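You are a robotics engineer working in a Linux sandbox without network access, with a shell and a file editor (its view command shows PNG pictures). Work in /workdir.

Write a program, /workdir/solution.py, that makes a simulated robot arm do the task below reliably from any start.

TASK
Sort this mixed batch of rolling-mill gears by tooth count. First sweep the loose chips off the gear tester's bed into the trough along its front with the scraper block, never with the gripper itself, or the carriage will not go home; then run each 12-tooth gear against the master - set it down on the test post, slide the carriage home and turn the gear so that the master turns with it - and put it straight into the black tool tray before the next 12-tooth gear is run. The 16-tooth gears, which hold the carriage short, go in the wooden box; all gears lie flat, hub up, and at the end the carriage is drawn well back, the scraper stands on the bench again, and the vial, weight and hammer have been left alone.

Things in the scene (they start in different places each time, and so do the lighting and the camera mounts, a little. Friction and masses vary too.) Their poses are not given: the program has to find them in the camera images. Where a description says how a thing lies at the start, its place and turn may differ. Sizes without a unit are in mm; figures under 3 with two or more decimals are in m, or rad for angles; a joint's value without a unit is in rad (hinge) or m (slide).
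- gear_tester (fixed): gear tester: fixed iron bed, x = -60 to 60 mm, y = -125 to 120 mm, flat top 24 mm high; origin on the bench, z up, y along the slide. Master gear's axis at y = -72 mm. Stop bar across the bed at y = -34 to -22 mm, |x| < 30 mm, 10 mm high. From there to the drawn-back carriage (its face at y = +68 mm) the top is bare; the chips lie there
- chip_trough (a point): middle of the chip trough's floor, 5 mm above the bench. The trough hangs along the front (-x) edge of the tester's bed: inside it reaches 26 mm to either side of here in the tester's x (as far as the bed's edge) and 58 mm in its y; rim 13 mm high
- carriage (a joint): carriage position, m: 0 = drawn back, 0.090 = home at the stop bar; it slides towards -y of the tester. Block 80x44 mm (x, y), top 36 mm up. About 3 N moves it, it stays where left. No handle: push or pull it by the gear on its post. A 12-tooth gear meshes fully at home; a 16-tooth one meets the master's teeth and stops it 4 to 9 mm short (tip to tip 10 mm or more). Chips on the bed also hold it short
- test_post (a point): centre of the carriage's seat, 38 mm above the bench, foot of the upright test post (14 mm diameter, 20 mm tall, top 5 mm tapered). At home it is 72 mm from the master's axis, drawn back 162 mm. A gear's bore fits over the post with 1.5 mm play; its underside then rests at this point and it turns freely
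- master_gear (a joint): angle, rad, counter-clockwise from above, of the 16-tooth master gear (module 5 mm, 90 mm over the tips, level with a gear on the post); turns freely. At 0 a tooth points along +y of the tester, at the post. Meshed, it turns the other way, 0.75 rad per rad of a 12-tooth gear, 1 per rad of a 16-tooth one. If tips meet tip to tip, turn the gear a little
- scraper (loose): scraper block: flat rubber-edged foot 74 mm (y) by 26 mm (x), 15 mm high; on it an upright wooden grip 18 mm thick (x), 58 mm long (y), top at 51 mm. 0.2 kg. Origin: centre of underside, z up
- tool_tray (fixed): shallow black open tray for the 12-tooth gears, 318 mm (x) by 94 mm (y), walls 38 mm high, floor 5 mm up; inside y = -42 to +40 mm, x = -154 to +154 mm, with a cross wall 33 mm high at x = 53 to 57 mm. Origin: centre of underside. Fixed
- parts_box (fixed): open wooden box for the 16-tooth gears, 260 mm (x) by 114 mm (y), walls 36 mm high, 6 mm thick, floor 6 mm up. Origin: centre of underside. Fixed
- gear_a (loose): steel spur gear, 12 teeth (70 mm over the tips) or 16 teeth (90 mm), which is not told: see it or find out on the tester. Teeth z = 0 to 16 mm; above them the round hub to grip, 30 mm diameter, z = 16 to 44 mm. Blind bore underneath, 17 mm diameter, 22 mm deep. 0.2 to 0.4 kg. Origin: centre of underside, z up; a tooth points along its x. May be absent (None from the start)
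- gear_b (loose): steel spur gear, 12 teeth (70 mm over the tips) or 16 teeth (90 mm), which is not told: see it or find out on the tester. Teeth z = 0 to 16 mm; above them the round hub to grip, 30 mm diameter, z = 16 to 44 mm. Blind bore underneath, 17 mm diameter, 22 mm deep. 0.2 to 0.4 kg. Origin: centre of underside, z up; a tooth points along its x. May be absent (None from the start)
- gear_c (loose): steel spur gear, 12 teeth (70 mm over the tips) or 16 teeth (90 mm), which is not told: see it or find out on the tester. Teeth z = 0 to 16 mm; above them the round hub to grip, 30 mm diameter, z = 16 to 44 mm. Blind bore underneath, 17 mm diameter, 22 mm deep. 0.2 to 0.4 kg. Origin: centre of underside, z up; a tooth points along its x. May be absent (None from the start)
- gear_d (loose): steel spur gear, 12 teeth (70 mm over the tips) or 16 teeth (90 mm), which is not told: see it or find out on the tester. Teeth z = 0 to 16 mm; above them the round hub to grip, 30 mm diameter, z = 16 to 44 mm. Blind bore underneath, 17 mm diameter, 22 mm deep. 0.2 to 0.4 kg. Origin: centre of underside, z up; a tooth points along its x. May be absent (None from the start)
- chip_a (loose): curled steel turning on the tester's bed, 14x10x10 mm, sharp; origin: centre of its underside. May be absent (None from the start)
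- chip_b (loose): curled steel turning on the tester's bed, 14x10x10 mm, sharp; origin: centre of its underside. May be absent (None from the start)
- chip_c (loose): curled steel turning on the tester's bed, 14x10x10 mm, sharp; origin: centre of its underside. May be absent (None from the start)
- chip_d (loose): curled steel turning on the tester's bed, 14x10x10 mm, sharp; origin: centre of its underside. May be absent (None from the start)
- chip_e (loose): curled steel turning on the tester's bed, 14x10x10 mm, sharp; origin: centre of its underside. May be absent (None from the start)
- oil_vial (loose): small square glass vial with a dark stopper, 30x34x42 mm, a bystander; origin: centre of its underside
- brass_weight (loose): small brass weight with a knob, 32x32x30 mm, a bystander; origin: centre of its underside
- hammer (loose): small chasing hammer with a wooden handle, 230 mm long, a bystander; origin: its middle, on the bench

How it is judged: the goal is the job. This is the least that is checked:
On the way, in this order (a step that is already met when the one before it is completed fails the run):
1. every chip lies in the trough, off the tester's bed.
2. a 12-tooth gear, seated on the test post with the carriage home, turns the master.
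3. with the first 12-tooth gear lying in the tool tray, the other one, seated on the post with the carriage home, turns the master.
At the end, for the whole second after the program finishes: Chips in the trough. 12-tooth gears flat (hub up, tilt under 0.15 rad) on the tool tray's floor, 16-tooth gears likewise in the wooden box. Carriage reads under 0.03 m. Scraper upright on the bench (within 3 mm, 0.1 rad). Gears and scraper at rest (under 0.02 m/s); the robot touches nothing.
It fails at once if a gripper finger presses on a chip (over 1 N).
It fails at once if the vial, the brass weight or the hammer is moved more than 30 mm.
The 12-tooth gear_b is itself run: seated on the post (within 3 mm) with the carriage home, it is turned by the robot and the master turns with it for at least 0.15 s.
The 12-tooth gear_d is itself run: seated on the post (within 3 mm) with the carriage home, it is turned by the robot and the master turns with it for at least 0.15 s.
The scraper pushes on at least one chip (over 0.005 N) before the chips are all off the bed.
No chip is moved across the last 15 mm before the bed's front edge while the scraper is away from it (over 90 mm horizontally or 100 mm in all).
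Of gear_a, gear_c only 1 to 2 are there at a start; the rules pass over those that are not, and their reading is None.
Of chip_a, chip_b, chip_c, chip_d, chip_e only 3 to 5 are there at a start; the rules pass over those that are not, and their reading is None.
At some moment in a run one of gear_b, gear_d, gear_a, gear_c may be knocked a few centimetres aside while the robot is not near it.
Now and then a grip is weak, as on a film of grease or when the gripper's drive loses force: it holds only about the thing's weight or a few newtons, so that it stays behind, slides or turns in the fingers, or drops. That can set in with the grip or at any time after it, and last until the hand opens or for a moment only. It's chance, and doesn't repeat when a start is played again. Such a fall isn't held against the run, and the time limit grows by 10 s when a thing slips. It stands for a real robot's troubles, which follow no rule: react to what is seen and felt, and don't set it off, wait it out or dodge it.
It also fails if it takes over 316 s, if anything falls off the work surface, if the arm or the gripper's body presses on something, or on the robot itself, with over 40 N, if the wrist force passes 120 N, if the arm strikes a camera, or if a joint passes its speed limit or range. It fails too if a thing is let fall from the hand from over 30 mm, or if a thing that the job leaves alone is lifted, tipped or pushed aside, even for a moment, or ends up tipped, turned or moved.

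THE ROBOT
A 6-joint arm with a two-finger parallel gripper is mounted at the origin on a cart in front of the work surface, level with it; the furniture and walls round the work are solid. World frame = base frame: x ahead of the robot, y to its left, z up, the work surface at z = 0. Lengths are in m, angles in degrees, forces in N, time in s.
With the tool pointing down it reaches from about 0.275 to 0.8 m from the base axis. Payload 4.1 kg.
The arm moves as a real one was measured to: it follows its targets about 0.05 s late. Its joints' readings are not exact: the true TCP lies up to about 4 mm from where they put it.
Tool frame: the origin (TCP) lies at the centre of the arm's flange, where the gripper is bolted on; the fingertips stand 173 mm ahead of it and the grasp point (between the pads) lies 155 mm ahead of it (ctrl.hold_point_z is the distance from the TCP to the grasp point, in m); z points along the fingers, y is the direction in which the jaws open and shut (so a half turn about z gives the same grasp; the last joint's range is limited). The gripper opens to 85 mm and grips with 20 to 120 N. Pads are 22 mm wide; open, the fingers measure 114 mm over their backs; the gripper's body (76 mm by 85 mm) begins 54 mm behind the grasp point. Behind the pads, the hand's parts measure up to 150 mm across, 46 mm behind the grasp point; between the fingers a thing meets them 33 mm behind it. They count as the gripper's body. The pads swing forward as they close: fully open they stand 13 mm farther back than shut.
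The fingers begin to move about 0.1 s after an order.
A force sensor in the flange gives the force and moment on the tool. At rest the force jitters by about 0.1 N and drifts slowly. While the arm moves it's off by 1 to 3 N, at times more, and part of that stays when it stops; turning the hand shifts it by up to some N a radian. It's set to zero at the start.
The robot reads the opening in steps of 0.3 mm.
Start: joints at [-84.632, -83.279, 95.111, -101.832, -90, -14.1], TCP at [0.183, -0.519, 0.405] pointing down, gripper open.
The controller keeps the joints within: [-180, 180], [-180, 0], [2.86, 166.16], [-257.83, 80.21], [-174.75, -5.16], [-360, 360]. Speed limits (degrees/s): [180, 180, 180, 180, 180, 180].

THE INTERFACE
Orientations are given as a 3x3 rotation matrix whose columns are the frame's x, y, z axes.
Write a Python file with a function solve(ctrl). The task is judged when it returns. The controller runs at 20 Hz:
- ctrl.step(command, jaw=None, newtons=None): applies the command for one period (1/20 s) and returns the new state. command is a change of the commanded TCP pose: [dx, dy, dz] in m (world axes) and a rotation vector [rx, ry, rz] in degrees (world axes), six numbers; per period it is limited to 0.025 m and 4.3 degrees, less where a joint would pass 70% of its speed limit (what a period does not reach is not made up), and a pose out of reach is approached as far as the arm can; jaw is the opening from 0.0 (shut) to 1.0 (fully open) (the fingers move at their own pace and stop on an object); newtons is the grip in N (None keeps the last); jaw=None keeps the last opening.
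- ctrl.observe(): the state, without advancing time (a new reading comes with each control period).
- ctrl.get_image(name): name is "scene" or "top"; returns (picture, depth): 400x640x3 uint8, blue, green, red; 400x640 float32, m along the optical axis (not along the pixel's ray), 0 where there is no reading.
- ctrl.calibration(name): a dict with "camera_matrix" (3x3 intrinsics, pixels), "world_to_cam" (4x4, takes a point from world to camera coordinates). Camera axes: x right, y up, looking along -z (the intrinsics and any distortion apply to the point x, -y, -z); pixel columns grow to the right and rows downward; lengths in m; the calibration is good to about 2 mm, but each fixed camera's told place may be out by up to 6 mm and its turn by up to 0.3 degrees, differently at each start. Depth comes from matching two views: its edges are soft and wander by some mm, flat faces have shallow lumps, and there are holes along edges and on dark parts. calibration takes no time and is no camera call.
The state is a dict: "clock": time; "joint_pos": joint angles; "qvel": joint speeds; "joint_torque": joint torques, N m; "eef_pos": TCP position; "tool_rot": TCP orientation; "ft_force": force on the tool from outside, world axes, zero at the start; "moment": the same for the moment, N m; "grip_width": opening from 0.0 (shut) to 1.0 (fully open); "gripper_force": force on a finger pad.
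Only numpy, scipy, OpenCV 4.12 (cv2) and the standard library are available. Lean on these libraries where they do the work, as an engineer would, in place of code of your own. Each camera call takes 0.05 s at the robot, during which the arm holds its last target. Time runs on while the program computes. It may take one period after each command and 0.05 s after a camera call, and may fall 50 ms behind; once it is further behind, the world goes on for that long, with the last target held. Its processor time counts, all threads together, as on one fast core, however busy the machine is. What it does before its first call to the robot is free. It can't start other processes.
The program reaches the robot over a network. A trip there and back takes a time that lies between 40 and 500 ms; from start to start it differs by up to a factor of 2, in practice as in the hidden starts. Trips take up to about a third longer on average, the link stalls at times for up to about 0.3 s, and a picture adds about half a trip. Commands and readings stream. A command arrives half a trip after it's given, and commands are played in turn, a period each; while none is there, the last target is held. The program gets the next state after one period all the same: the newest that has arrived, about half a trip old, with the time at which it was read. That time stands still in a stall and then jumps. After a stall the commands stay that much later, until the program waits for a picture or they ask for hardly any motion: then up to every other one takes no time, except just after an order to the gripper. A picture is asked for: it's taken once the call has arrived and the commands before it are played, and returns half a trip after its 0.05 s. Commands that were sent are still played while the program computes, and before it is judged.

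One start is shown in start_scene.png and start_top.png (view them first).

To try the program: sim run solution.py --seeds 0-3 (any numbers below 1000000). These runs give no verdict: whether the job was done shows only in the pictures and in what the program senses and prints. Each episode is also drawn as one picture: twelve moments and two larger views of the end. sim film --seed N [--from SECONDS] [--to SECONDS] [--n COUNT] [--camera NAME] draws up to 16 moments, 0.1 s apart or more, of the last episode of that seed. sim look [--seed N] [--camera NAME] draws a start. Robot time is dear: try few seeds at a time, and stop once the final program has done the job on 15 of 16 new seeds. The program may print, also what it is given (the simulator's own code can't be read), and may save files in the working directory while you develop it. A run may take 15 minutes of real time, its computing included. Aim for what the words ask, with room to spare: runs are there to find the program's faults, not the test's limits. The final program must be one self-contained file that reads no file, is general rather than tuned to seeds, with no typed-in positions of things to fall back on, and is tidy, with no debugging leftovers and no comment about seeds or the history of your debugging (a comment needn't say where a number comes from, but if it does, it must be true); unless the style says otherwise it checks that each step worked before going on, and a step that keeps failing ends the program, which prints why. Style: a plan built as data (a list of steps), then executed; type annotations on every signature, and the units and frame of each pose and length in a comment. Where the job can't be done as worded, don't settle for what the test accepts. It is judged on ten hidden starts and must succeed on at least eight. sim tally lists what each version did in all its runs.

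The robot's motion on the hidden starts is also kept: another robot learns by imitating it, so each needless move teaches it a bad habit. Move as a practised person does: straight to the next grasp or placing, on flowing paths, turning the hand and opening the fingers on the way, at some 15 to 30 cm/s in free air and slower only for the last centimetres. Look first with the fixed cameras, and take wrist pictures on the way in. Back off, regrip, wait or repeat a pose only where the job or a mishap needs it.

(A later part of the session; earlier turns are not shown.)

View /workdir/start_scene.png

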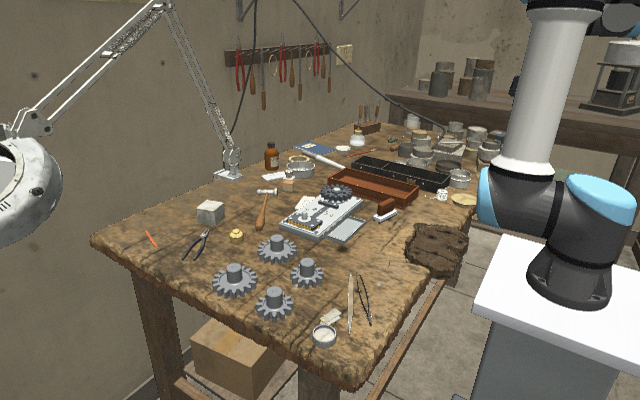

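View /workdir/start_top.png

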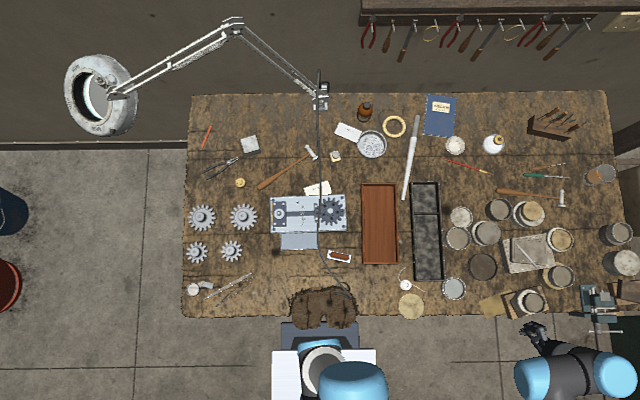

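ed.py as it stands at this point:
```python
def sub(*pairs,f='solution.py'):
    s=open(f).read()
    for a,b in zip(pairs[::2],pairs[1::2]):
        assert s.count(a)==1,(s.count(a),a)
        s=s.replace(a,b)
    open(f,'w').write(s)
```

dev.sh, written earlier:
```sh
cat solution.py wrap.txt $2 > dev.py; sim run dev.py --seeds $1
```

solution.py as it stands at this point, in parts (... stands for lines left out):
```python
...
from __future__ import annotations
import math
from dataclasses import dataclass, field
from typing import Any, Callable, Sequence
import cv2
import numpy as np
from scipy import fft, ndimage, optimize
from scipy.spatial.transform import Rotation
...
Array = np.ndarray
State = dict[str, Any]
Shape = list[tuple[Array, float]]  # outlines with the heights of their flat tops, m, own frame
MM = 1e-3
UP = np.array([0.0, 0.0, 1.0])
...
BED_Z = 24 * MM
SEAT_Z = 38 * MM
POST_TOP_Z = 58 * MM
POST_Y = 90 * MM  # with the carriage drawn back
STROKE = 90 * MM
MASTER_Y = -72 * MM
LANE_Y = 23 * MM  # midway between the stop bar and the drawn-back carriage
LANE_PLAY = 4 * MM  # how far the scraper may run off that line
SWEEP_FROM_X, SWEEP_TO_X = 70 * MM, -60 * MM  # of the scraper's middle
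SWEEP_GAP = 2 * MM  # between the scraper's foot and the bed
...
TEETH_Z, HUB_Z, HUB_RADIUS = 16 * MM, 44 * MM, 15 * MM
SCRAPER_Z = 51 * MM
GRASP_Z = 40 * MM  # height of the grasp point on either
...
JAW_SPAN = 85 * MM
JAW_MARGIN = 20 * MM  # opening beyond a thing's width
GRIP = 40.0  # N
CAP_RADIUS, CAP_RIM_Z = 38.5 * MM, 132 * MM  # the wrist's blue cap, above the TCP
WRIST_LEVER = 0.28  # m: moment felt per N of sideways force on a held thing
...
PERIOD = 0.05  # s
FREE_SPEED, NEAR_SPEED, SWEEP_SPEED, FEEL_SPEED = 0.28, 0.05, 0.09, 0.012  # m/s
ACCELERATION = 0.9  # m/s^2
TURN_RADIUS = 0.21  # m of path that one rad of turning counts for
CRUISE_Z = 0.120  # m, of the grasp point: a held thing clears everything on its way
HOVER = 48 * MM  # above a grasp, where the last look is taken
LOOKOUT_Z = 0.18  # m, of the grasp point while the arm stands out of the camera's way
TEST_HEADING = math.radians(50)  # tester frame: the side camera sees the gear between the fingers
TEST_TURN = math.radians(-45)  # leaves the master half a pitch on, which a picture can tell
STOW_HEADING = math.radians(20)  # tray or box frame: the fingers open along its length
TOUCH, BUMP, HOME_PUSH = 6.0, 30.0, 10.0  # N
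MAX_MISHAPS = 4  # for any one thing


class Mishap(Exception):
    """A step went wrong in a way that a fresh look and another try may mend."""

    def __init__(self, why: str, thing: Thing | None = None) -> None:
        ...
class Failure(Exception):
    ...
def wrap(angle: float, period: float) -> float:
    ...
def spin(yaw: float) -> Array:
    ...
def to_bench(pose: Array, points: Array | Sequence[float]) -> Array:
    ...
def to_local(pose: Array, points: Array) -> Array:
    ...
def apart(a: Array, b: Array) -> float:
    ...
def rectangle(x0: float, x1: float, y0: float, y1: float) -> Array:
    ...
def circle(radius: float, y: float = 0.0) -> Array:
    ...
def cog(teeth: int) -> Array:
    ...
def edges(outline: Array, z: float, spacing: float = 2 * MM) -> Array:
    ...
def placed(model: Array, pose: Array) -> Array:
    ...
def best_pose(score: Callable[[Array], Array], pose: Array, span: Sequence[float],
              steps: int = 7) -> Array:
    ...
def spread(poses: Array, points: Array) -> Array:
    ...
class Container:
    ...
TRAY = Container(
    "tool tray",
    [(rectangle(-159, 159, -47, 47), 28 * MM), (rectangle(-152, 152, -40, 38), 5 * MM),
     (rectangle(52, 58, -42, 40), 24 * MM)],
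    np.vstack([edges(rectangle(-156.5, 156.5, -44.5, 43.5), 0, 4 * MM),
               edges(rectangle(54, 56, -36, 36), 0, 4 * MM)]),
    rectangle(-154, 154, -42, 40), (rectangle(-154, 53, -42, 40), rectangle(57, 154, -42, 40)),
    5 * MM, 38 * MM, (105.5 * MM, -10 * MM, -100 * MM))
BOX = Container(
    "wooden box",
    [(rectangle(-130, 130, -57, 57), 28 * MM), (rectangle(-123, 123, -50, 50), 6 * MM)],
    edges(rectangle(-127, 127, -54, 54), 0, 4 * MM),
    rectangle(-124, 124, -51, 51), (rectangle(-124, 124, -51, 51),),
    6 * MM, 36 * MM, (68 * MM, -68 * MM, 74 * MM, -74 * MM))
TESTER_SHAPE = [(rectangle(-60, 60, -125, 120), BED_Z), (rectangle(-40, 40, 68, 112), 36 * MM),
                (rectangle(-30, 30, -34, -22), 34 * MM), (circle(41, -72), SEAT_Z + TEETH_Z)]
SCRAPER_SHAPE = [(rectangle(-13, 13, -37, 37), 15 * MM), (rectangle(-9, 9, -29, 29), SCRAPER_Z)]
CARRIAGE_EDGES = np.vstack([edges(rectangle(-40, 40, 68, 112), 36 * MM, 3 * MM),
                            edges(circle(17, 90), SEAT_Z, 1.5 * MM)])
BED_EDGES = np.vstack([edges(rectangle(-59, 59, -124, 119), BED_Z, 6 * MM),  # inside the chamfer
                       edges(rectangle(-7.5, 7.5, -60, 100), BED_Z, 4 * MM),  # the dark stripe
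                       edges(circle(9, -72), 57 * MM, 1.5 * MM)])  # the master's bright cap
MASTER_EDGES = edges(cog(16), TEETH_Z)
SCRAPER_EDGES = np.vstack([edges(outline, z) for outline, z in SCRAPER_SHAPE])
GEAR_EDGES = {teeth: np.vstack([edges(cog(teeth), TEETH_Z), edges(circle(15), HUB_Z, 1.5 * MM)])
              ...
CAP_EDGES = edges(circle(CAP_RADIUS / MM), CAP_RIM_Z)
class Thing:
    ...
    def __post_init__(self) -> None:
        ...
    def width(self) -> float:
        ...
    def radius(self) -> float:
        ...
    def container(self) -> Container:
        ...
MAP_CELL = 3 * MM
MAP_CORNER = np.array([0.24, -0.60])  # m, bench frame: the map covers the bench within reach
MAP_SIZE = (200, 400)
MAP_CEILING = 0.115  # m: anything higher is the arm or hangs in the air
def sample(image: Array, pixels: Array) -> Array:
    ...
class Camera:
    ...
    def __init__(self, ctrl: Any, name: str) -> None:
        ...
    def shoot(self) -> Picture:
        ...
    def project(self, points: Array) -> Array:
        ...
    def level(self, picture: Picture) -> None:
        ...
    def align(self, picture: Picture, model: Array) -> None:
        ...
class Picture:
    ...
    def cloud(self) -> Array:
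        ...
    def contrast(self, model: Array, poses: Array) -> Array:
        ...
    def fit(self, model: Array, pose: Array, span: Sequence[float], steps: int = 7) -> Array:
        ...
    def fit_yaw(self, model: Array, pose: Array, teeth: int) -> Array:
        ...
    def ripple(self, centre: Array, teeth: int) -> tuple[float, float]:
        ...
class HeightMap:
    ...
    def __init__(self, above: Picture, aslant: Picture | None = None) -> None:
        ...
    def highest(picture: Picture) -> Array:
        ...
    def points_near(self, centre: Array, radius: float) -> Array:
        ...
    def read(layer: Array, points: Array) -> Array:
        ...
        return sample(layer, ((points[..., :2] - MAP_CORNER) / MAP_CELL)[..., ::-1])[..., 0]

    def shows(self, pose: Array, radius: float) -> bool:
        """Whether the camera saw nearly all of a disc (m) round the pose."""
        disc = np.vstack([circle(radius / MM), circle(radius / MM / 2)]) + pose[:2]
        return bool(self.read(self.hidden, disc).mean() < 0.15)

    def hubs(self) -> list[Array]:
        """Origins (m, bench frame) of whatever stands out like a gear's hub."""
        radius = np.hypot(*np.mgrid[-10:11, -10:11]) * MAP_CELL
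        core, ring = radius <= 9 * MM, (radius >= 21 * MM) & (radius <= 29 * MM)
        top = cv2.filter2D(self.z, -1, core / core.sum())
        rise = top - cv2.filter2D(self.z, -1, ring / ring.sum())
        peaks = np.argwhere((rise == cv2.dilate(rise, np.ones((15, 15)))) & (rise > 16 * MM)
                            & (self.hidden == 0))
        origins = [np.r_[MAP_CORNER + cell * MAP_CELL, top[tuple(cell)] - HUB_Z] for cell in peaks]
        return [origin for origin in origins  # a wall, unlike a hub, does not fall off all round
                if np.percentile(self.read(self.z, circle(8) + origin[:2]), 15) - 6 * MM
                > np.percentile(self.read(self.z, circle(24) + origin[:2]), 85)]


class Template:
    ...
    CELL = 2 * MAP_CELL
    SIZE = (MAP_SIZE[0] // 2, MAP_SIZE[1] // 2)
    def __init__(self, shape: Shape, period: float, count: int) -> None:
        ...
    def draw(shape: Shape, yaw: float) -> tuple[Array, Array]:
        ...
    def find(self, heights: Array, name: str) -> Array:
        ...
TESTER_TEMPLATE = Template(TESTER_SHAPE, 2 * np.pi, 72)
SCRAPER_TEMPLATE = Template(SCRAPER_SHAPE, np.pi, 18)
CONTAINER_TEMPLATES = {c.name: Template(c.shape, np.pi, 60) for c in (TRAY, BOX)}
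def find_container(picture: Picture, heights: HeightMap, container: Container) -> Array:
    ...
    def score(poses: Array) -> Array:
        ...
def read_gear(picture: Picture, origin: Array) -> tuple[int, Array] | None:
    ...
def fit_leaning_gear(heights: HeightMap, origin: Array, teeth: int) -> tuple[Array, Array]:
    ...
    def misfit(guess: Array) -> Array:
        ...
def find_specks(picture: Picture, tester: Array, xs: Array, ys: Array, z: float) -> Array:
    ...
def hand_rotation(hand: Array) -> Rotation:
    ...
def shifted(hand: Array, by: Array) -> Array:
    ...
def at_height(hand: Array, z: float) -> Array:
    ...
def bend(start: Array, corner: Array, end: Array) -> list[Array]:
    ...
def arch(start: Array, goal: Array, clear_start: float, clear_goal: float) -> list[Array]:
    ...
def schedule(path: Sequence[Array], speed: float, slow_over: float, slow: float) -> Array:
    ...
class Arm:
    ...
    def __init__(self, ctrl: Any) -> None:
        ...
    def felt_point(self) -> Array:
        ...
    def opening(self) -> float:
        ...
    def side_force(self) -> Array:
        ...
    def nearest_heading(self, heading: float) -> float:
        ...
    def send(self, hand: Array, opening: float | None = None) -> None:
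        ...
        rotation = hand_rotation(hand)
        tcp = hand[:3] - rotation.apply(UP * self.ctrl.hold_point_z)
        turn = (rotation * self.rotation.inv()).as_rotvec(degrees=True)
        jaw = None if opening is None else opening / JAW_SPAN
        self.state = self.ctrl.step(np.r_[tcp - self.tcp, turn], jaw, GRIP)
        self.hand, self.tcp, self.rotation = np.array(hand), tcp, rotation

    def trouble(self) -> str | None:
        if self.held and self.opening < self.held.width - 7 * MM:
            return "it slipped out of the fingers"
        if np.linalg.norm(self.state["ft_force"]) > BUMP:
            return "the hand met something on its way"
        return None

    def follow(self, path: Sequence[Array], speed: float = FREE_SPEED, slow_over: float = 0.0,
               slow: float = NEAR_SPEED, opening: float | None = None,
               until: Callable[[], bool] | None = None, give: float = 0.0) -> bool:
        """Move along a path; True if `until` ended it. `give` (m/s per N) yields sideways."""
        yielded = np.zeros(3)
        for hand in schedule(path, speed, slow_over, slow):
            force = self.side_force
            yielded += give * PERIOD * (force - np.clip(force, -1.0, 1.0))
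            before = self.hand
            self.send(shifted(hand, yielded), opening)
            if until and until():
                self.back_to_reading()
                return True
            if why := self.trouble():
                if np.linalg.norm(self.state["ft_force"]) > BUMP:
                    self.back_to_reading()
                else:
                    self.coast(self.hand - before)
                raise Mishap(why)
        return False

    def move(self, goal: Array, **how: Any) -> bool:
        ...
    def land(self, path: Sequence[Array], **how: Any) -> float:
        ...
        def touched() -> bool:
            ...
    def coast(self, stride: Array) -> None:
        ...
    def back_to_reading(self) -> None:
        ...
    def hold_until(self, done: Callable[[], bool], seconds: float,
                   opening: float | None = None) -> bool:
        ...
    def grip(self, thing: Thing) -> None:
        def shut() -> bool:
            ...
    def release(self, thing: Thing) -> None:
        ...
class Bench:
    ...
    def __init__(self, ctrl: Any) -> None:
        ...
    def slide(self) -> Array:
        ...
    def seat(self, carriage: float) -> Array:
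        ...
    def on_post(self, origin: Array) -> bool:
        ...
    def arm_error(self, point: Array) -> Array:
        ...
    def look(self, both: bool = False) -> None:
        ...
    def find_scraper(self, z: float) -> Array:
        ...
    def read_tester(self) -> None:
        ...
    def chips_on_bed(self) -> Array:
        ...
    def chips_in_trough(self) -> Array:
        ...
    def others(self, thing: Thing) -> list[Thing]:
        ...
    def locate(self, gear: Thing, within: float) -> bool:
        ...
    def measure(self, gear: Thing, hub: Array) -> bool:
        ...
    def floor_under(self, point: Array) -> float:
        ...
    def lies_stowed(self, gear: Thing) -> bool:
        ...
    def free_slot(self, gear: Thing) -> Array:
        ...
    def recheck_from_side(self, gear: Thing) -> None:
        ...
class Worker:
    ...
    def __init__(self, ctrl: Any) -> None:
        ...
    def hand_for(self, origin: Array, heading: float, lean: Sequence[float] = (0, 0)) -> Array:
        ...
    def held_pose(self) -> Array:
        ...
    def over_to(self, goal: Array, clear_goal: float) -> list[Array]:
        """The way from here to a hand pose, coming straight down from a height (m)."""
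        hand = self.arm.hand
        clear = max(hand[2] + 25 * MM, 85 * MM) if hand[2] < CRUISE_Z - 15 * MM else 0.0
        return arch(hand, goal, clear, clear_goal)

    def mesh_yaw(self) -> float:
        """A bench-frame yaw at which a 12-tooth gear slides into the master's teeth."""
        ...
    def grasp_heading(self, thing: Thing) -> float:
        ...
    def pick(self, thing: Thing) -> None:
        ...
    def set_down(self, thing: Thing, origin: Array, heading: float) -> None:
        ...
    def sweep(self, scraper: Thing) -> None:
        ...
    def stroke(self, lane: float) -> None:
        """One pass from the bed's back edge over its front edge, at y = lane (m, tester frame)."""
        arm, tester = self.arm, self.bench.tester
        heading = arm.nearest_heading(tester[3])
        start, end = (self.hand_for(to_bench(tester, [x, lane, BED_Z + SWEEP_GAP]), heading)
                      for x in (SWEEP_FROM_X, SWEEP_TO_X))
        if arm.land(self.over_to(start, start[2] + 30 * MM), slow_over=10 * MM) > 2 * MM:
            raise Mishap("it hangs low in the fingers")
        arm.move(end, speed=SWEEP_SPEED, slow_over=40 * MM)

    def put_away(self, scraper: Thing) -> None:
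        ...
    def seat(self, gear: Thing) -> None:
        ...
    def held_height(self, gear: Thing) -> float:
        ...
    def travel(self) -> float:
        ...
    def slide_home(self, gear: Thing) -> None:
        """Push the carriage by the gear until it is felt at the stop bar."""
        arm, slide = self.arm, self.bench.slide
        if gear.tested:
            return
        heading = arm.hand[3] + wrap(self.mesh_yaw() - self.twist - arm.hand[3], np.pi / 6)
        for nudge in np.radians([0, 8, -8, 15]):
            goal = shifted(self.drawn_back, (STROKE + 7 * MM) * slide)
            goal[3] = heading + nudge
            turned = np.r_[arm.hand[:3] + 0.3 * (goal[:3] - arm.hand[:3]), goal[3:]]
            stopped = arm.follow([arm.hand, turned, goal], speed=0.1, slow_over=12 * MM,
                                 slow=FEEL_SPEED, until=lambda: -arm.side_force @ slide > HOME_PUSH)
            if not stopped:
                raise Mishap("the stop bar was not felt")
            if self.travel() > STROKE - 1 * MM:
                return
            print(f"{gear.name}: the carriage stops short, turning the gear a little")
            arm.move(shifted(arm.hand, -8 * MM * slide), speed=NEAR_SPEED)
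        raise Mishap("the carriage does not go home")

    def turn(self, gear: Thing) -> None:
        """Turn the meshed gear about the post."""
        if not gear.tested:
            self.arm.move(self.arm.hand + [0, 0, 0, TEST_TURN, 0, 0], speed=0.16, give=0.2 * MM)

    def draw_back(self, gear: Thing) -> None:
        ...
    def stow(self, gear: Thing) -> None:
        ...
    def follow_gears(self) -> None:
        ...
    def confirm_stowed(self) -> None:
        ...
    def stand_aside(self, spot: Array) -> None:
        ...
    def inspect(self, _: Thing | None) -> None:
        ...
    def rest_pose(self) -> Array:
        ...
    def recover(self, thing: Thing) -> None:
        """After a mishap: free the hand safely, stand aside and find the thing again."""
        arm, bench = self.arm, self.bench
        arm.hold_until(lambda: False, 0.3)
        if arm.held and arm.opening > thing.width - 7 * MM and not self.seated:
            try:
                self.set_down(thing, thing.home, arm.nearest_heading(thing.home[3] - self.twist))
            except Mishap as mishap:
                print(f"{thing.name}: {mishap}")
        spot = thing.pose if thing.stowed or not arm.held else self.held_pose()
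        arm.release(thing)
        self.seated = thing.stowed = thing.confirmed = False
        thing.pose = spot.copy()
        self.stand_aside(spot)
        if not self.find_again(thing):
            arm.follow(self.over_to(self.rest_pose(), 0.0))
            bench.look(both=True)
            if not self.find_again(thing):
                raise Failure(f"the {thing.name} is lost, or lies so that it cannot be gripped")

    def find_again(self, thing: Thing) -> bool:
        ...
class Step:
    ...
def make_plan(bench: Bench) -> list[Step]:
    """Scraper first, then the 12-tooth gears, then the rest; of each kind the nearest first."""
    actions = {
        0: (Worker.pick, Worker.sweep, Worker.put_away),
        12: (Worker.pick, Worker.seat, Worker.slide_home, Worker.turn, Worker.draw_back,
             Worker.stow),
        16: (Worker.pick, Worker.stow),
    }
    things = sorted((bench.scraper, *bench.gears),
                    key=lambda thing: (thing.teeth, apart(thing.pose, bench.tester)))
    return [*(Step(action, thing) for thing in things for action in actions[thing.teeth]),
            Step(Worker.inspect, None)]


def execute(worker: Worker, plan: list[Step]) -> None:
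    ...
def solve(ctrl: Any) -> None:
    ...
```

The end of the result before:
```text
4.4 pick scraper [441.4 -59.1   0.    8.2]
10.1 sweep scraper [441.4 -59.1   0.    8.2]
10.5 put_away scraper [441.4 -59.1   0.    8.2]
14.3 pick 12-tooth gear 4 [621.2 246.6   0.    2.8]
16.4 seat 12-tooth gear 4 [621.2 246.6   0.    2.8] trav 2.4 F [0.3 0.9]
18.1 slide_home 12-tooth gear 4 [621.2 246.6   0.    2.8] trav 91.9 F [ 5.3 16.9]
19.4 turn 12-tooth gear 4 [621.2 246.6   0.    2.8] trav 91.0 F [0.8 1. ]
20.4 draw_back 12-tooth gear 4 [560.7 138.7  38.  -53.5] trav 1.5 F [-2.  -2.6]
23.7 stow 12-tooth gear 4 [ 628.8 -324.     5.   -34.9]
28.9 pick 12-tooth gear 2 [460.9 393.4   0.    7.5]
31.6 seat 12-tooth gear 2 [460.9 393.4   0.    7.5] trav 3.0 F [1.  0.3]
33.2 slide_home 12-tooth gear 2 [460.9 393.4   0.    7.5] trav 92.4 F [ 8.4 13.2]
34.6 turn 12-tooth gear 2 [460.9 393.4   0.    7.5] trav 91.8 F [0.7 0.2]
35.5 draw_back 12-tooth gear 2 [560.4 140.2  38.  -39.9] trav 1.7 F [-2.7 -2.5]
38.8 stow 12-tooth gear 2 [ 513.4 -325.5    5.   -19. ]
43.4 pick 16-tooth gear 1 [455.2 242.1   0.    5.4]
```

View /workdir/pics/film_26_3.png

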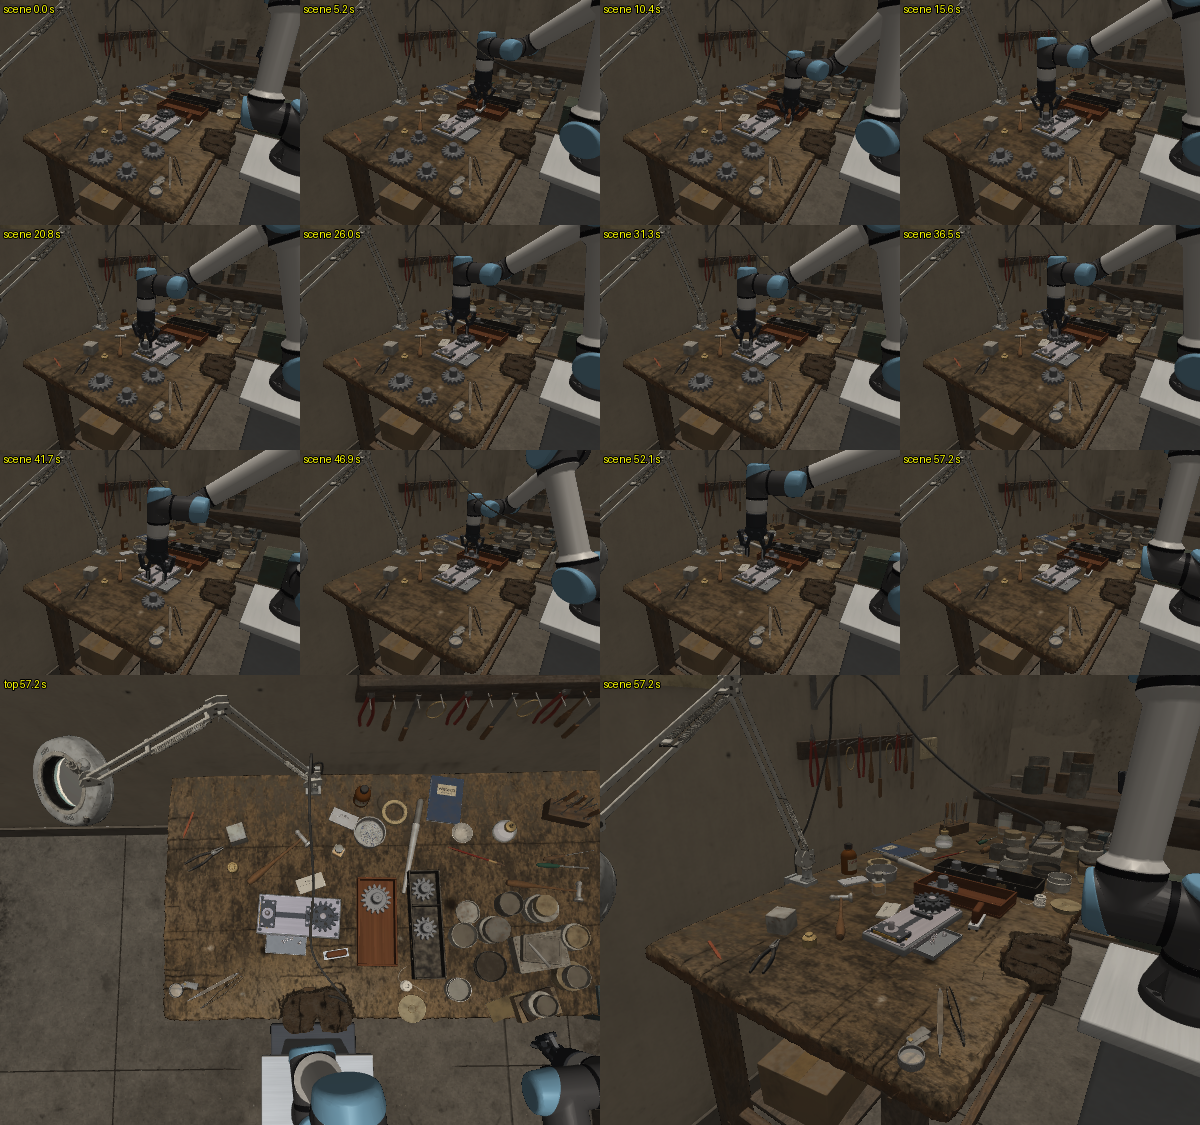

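```bash
cd /workdir; sim film --seed 3 --from 31.5 --to 36.5 --n 16 --camera scene
```

```text
picture: /workdir/pics/part_0_3.png
```

View /workdir/pics/part_0_3.png

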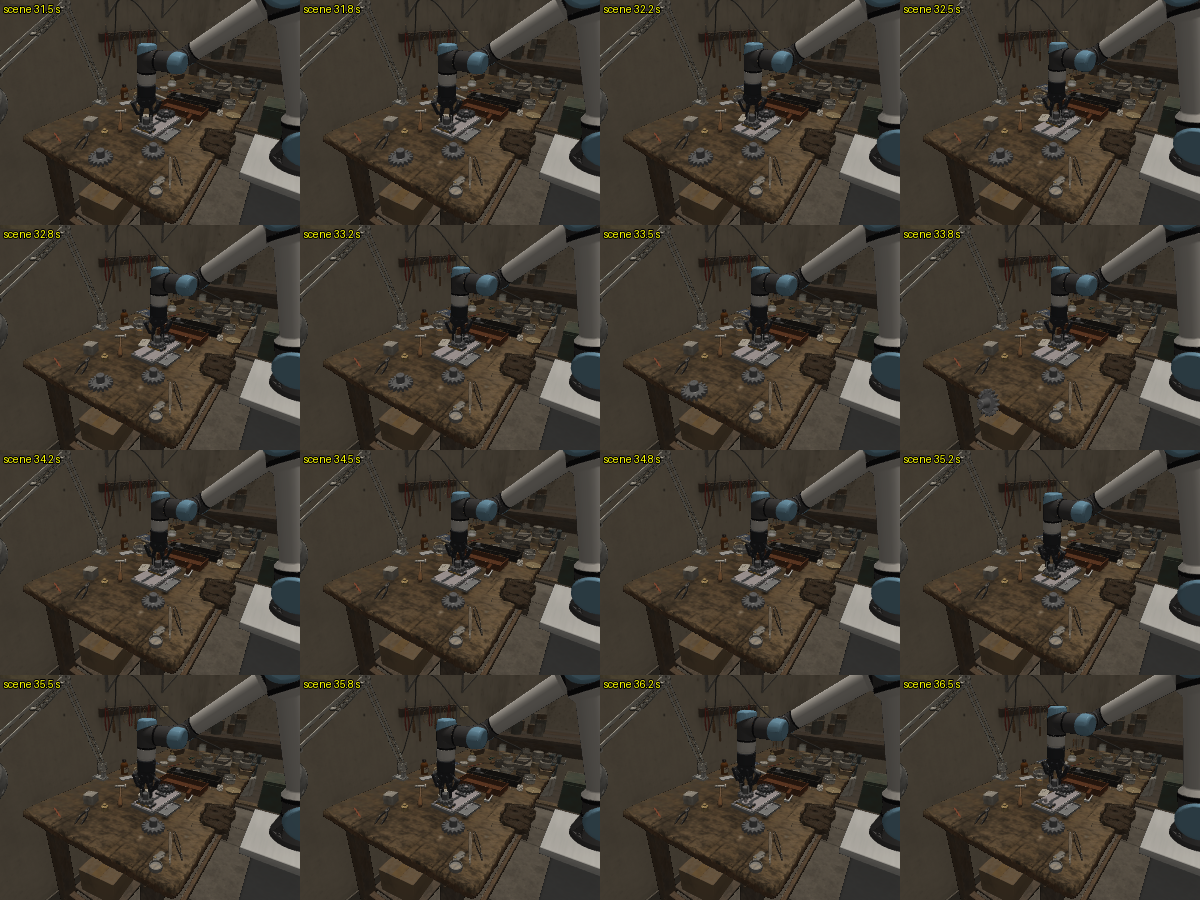

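```bash
cd /workdir; cat > p.py <<'E'
from ed import sub
sub(
'''    def hubs(self)''','''    def to_brink(self, pose: Array) -> float:
        """Distance (m) from a pose to where the bench ends."""
        beyond = np.argwhere(ndimage.binary_opening(self.hidden, np.ones((11, 11))))
        distances = np.linalg.norm(MAP_CORNER + beyond * MAP_CELL - pose[:2], axis=1)
        return float(distances.min(initial=1.0))

    def hubs(self)''',
'''    """Scraper first, then the 12-tooth gears, then the rest; of each kind the nearest first."""''',
'''    """The scraper first; then the gears, those that a knock could send off the bench first."""''',
'''    things = sorted((bench.scraper, *bench.gears),
                    key=lambda thing: (thing.teeth, apart(thing.pose, bench.tester)))
''','''    gears = sorted(bench.gears, key=lambda gear: bench.heights.to_brink(gear.pose))
    things = [bench.scraper, *gears]
''',
'''    def trouble(self) -> str | None:
        if self.held and self.opening < self.held.width - 7 * MM:
            return "it slipped out of the fingers"
        if np.linalg.norm(self.state["ft_force"]) > BUMP:
            return "the hand met something on its way"
        return None
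''','''    def holding(self) -> bool:
        return self.held is not None and self.opening > self.held.width - 7 * MM

    def grip_trouble(self) -> str | None:
        """A lost grip, or one that weakens while the thing can still be put straight back."""
        if self.held is None:
            return None
        if not self.holding():
            return "it slipped out of the fingers"
        if self.state["gripper_force"] < 0.5 * GRIP and apart(self.hand, self.held.pose) < 0.05:
            return "the grip is weak"
        return None
''',
'''            if why := self.trouble():
                if np.linalg.norm(self.state["ft_force"]) > BUMP:
                    self.back_to_reading()
                else:
                    self.coast(self.hand - before)
                raise Mishap(why)
''','''            if math.hypot(*self.side_force, self.state["ft_force"][2]) > BUMP:
                self.back_to_reading()
                raise Mishap("the hand met something on its way")
            if why := self.grip_trouble():
                self.coast(self.hand - before)
                raise Mishap(why)
''',
'''        hand = self.arm.hand
        clear =''','''        hand = self.arm.hand
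        if apart(hand, goal) < 3 * MM:
            return [hand, goal]
        if apart(hand, goal) < 0.07 and hand[2] > clear_goal:
            return [*bend(hand, at_height(goal, hand[2]), at_height(goal, clear_goal)), goal]
        clear =''',
'''        arm.move(end, speed=SWEEP_SPEED, slow_over=40 * MM)''','''        arm.move(end, speed=SWEEP_SPEED)''',
'''            stopped = arm.follow([arm.hand, turned, goal], speed=0.1, slow_over=12 * MM,
                                 slow=FEEL_SPEED, until=lambda: -arm.side_force @ slide > HOME_PUSH)
''','''            stopped = arm.follow([arm.hand, turned, goal], speed=0.1, slow_over=11 * MM,
                                 slow=FEEL_SPEED, give=GIVE,
                                 until=lambda: -arm.side_force @ slide > HOME_PUSH)
''','give=0.2 * MM','give=GIVE',
'''MAX_MISHAPS =''','''GIVE = 0.2 * MM  # m/s per N: how the hand yields to the post's sideways push
MAX_MISHAPS =''',
'''        if arm.held and arm.opening > thing.width - 7 * MM and not self.seated:
            try:
                self.set_down(thing, thing.home, arm.nearest_heading(thing.home[3] - self.twist))
            except Mishap as mishap:
''','''        if arm.holding() and not self.seated:
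            near = apart(arm.hand, thing.pose) < 0.12 and not thing.lean.any()
            place = thing.pose if near else thing.home
            heading = arm.hand[3] if thing.teeth else arm.nearest_heading(place[3])
            arm.held = None  # however it goes, the next thing is to let go and look
            try:
                self.set_down(thing, place, heading)
            except Mishap as mishap:
''',
'''        spot = thing.pose if thing.stowed or not arm.held else self.held_pose()
''','''        spot = self.held_pose() if gripped else thing.pose
''',
'''        arm.hold_until(lambda: False, 0.3)
''','''        gripped = arm.held is not None
        arm.hold_until(lambda: not arm.holding(), 0.3)
''')
E
python3 p.py
cat > inj1.txt <<'E'

import random as _r
_done=set();_at={}
def _inject(s,jaw,n):
    cur=_L.get('cur');k=len(_L['steps'])-_L.get('t0',0)
    if cur and cur[0] in('stow','seat') and cur not in _done and _L['w'].arm.held:
        t=_at.setdefault(cur,_r.randint(12,42) if cur[0]=='stow' else _r.randint(12,40))
        if k==t: s.force=4;print('DROP',cur,(_L['w'].arm.hand[:3]*1e3).round())
        if s.force:
            s.force-=1
            if s.force==0: _done.add(cur); return 0.0,n
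            return .42,n
    elif s.force: s.force=0;_done.add(cur)
    return jaw,n
E
sed -i "s/^        print('sight'.*//; s/^            print('trav'.*//" wrap.txt
cat >> wrap.txt <<'E'
        print('\n'.join(e for e in _L['ev'] if 'recover' in e))
E
sh dev.sh 7-10 inj1.txt
```

```text
seed 7: ran (53.65 s, 1.79 s of it while the program computed)
  peaks (forces smoothed over 0.04 s; joint_speed as a share of its limit): {'wrist_N': 35.29, 'joint_speed': 0.43}
  printed:
    16-tooth gear 2: it slipped out of the fingers (during stow)
    DROP ('stow', '16-tooth gear 2') [525. 172. 120.]
    16-tooth gear 2: it slipped out of the fingers (during stow)
    12-tooth gear 3: followed to where it was knocked
    16-tooth gear 2: it does not lie as it was put down (during pick)
    16-tooth gear 2: it does not lie as it was put down (during pick)
    16-tooth gear 2: it does not lie as it was put down (during pick)
    Stopped: the 16-tooth gear 2 keeps going wrong: it does not lie as it was put down.
    id 21850
    in slots [[-63.8, 439.6, 0.0], [68.0, -0.0, 6.0], [-9.1, 684.7, 0.0], [45.5, 568.3, 0.0]] car 4.0
    weak [('stow', 16.6, 0), ('stow', 16.8, 0), ('stow', 23.5, 0)]
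    18.3 recover 16-tooth gear 2 [473.6 391.5   0.   -3.7]
    25.1 recover 16-tooth gear 2 [511.9  93.7  19.5   0. ]
    34.6 recover 16-tooth gear 2 [509.8  93.5  16.3   0. ]
    44.5 recover 16-tooth gear 2 [511.6  92.1  16.9   0. ]
seed 8: ran (62.11 s, 1.38 s of it while the program computed)
  peaks (forces smoothed over 0.04 s; joint_speed as a share of its limit): {'wrist_N': 59.14, 'joint_speed': 0.38}
  printed:
    DROP ('stow', '16-tooth gear 2') [562.  55. 120.]
    16-tooth gear 2: it slipped out of the fingers (during stow)
    DROP ('seat', '12-tooth gear 3') [563. 132. 104.]
    12-tooth gear 3: it sits low in the fingers (during seat)
    12-tooth gear 3: the grip is weak (during slide_home)
    DROP ('stow', '12-tooth gear 3') [600.   1. 120.]
    12-tooth gear 3: it slipped out of the fingers (during stow)
    12-tooth gear 3: the fingers did not close firmly on it (during pick)
    12-tooth gear 3: the fingers did not close firmly on it (during pick)
    Stopped: the 12-tooth gear 3 keeps going wrong: the fingers did not close firmly on it.
    id 42066
    in slots [[-95.1, 414.5, 0.0], [67.8, 0.7, 6.0], [233.3, 116.0, 7.5]] car 3.0
    weak [('stow', 16.4, 0), ('stow', 16.6, 0), ('seat', 30.4, 0), ('seat', 30.6, 0), ('slide_home', 36.0, 19), ('stow', 46.8, 0), ('stow', 46.9, 0)]
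    18.1 recover 16-tooth gear 2 [569.4  65.3  24.   -3.3]
    32.7 recover 12-tooth gear 3 [564.9 130.9  38.    6.1]
    37.9 recover 12-tooth gear 3 [565.4 115.3  38.    1.8]
    48.5 recover 12-tooth gear 3 [807.2 -84.1   8.3   0. ]
    55.7 recover 12-tooth gear 3 [788.2 -84.7   7.5 -13.2]
seed 9: ran (69.1 s, 2.37 s of it while the program computed)
  peaks (forces smoothed over 0.04 s; joint_speed as a share of its limit): {'wrist_N': 43.88, 'joint_speed': 0.44}
  printed:
    DROP ('seat', '12-tooth gear 2') [541. 332. 113.]
    12-tooth gear 2: it slipped out of the fingers (during seat)
    12-tooth gear 2: it has shifted in the fingers (during draw_back)
    DROP ('stow', '12-tooth gear 2') [ 712. -183.   77.]
    16-tooth gear 1: followed to where it was knocked
    12-tooth gear 2: it does not lie as it was put down (during pick)
    12-tooth gear 2: it does not lie as it was put down (during pick)
    DROP ('stow', '16-tooth gear 1') [434.  40. 120.]
    16-tooth gear 1: it slipped out of the fingers (during stow)
    Stopped: the 16-tooth gear 1 is lost, or lies so that it cannot be gripped.
    id 47403
    in slots [[78.0, -86.0, 80.0], [107.3, -4.6, -0.0], [-36.6, 421.6, 0.0], [-149.8, -436.5, 0.0]] car 2.5
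    weak [('seat', 14.5, 0), ('seat', 14.7, 0), ('seat', 14.8, 0), ('stow', 63.4, 0), ('stow', 63.5, 0)]
    16.4 recover 12-tooth gear 2 [541.9 287.7   9.4   0. ]
    28.1 recover 12-tooth gear 2 [529.4 143.   38.    0. ]
    43.6 recover 12-tooth gear 2 [ 719.6 -180.3   -1.2    0. ]
    53.3 recover 12-tooth gear 2 [ 714.7 -178.1   -1.4   -2.9]
    67.2 recover 16-tooth gear 1 [ 455.6 -102.5   80.     5.6]
seed 10: ran (49.53 s, 2.16 s of it while the program computed)
  peaks (forces smoothed over 0.04 s; joint_speed as a share of its limit): {'wrist_N': 25.79, 'joint_speed': 0.36}
  printed:
    DROP ('stow', '16-tooth gear 1') [494. 226. 120.]
    16-tooth gear 1: it slipped out of the fingers (during stow)
    16-tooth gear 1: it does not lie as it was put down (during pick)
    16-tooth gear 1: the fingers missed it (during pick)
    16-tooth gear 1: it does not lie as it was put down (during pick)
    16-tooth gear 1: it does not lie as it was put down (during pick)
    Stopped: the 16-tooth gear 1 keeps going wrong: it does not lie as it was put down.
    id 34654
    in slots [[68.0, 0.0, 6.0], [-100.8, 470.5, 0.0], [108.3, 669.3, 0.0], [83.1, 558.4, 0.0]] car 2.0
    weak [('stow', 16.2, 0), ('stow', 16.4, 0)]
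    17.9 recover 16-tooth gear 1 [495.5 202.4   6.9   0. ]
    27.0 recover 16-tooth gear 1 [ 691.1 -148.4  -15.3    0. ]
    32.4 recover 16-tooth gear 1 [496.1 205.9   6.9   0. ]
    41.6 recover 16-tooth gear 1 [497.3 206.6   5.6   0. ]
seed 7 drawn, picture: /workdir/pics/film_30_7.png
seed 8 drawn, picture: /workdir/pics/film_30_8.png
seed 9 drawn, picture: /workdir/pics/film_30_9.png
seed 10 drawn, picture: /workdir/pics/film_30_10.png
4 run
```

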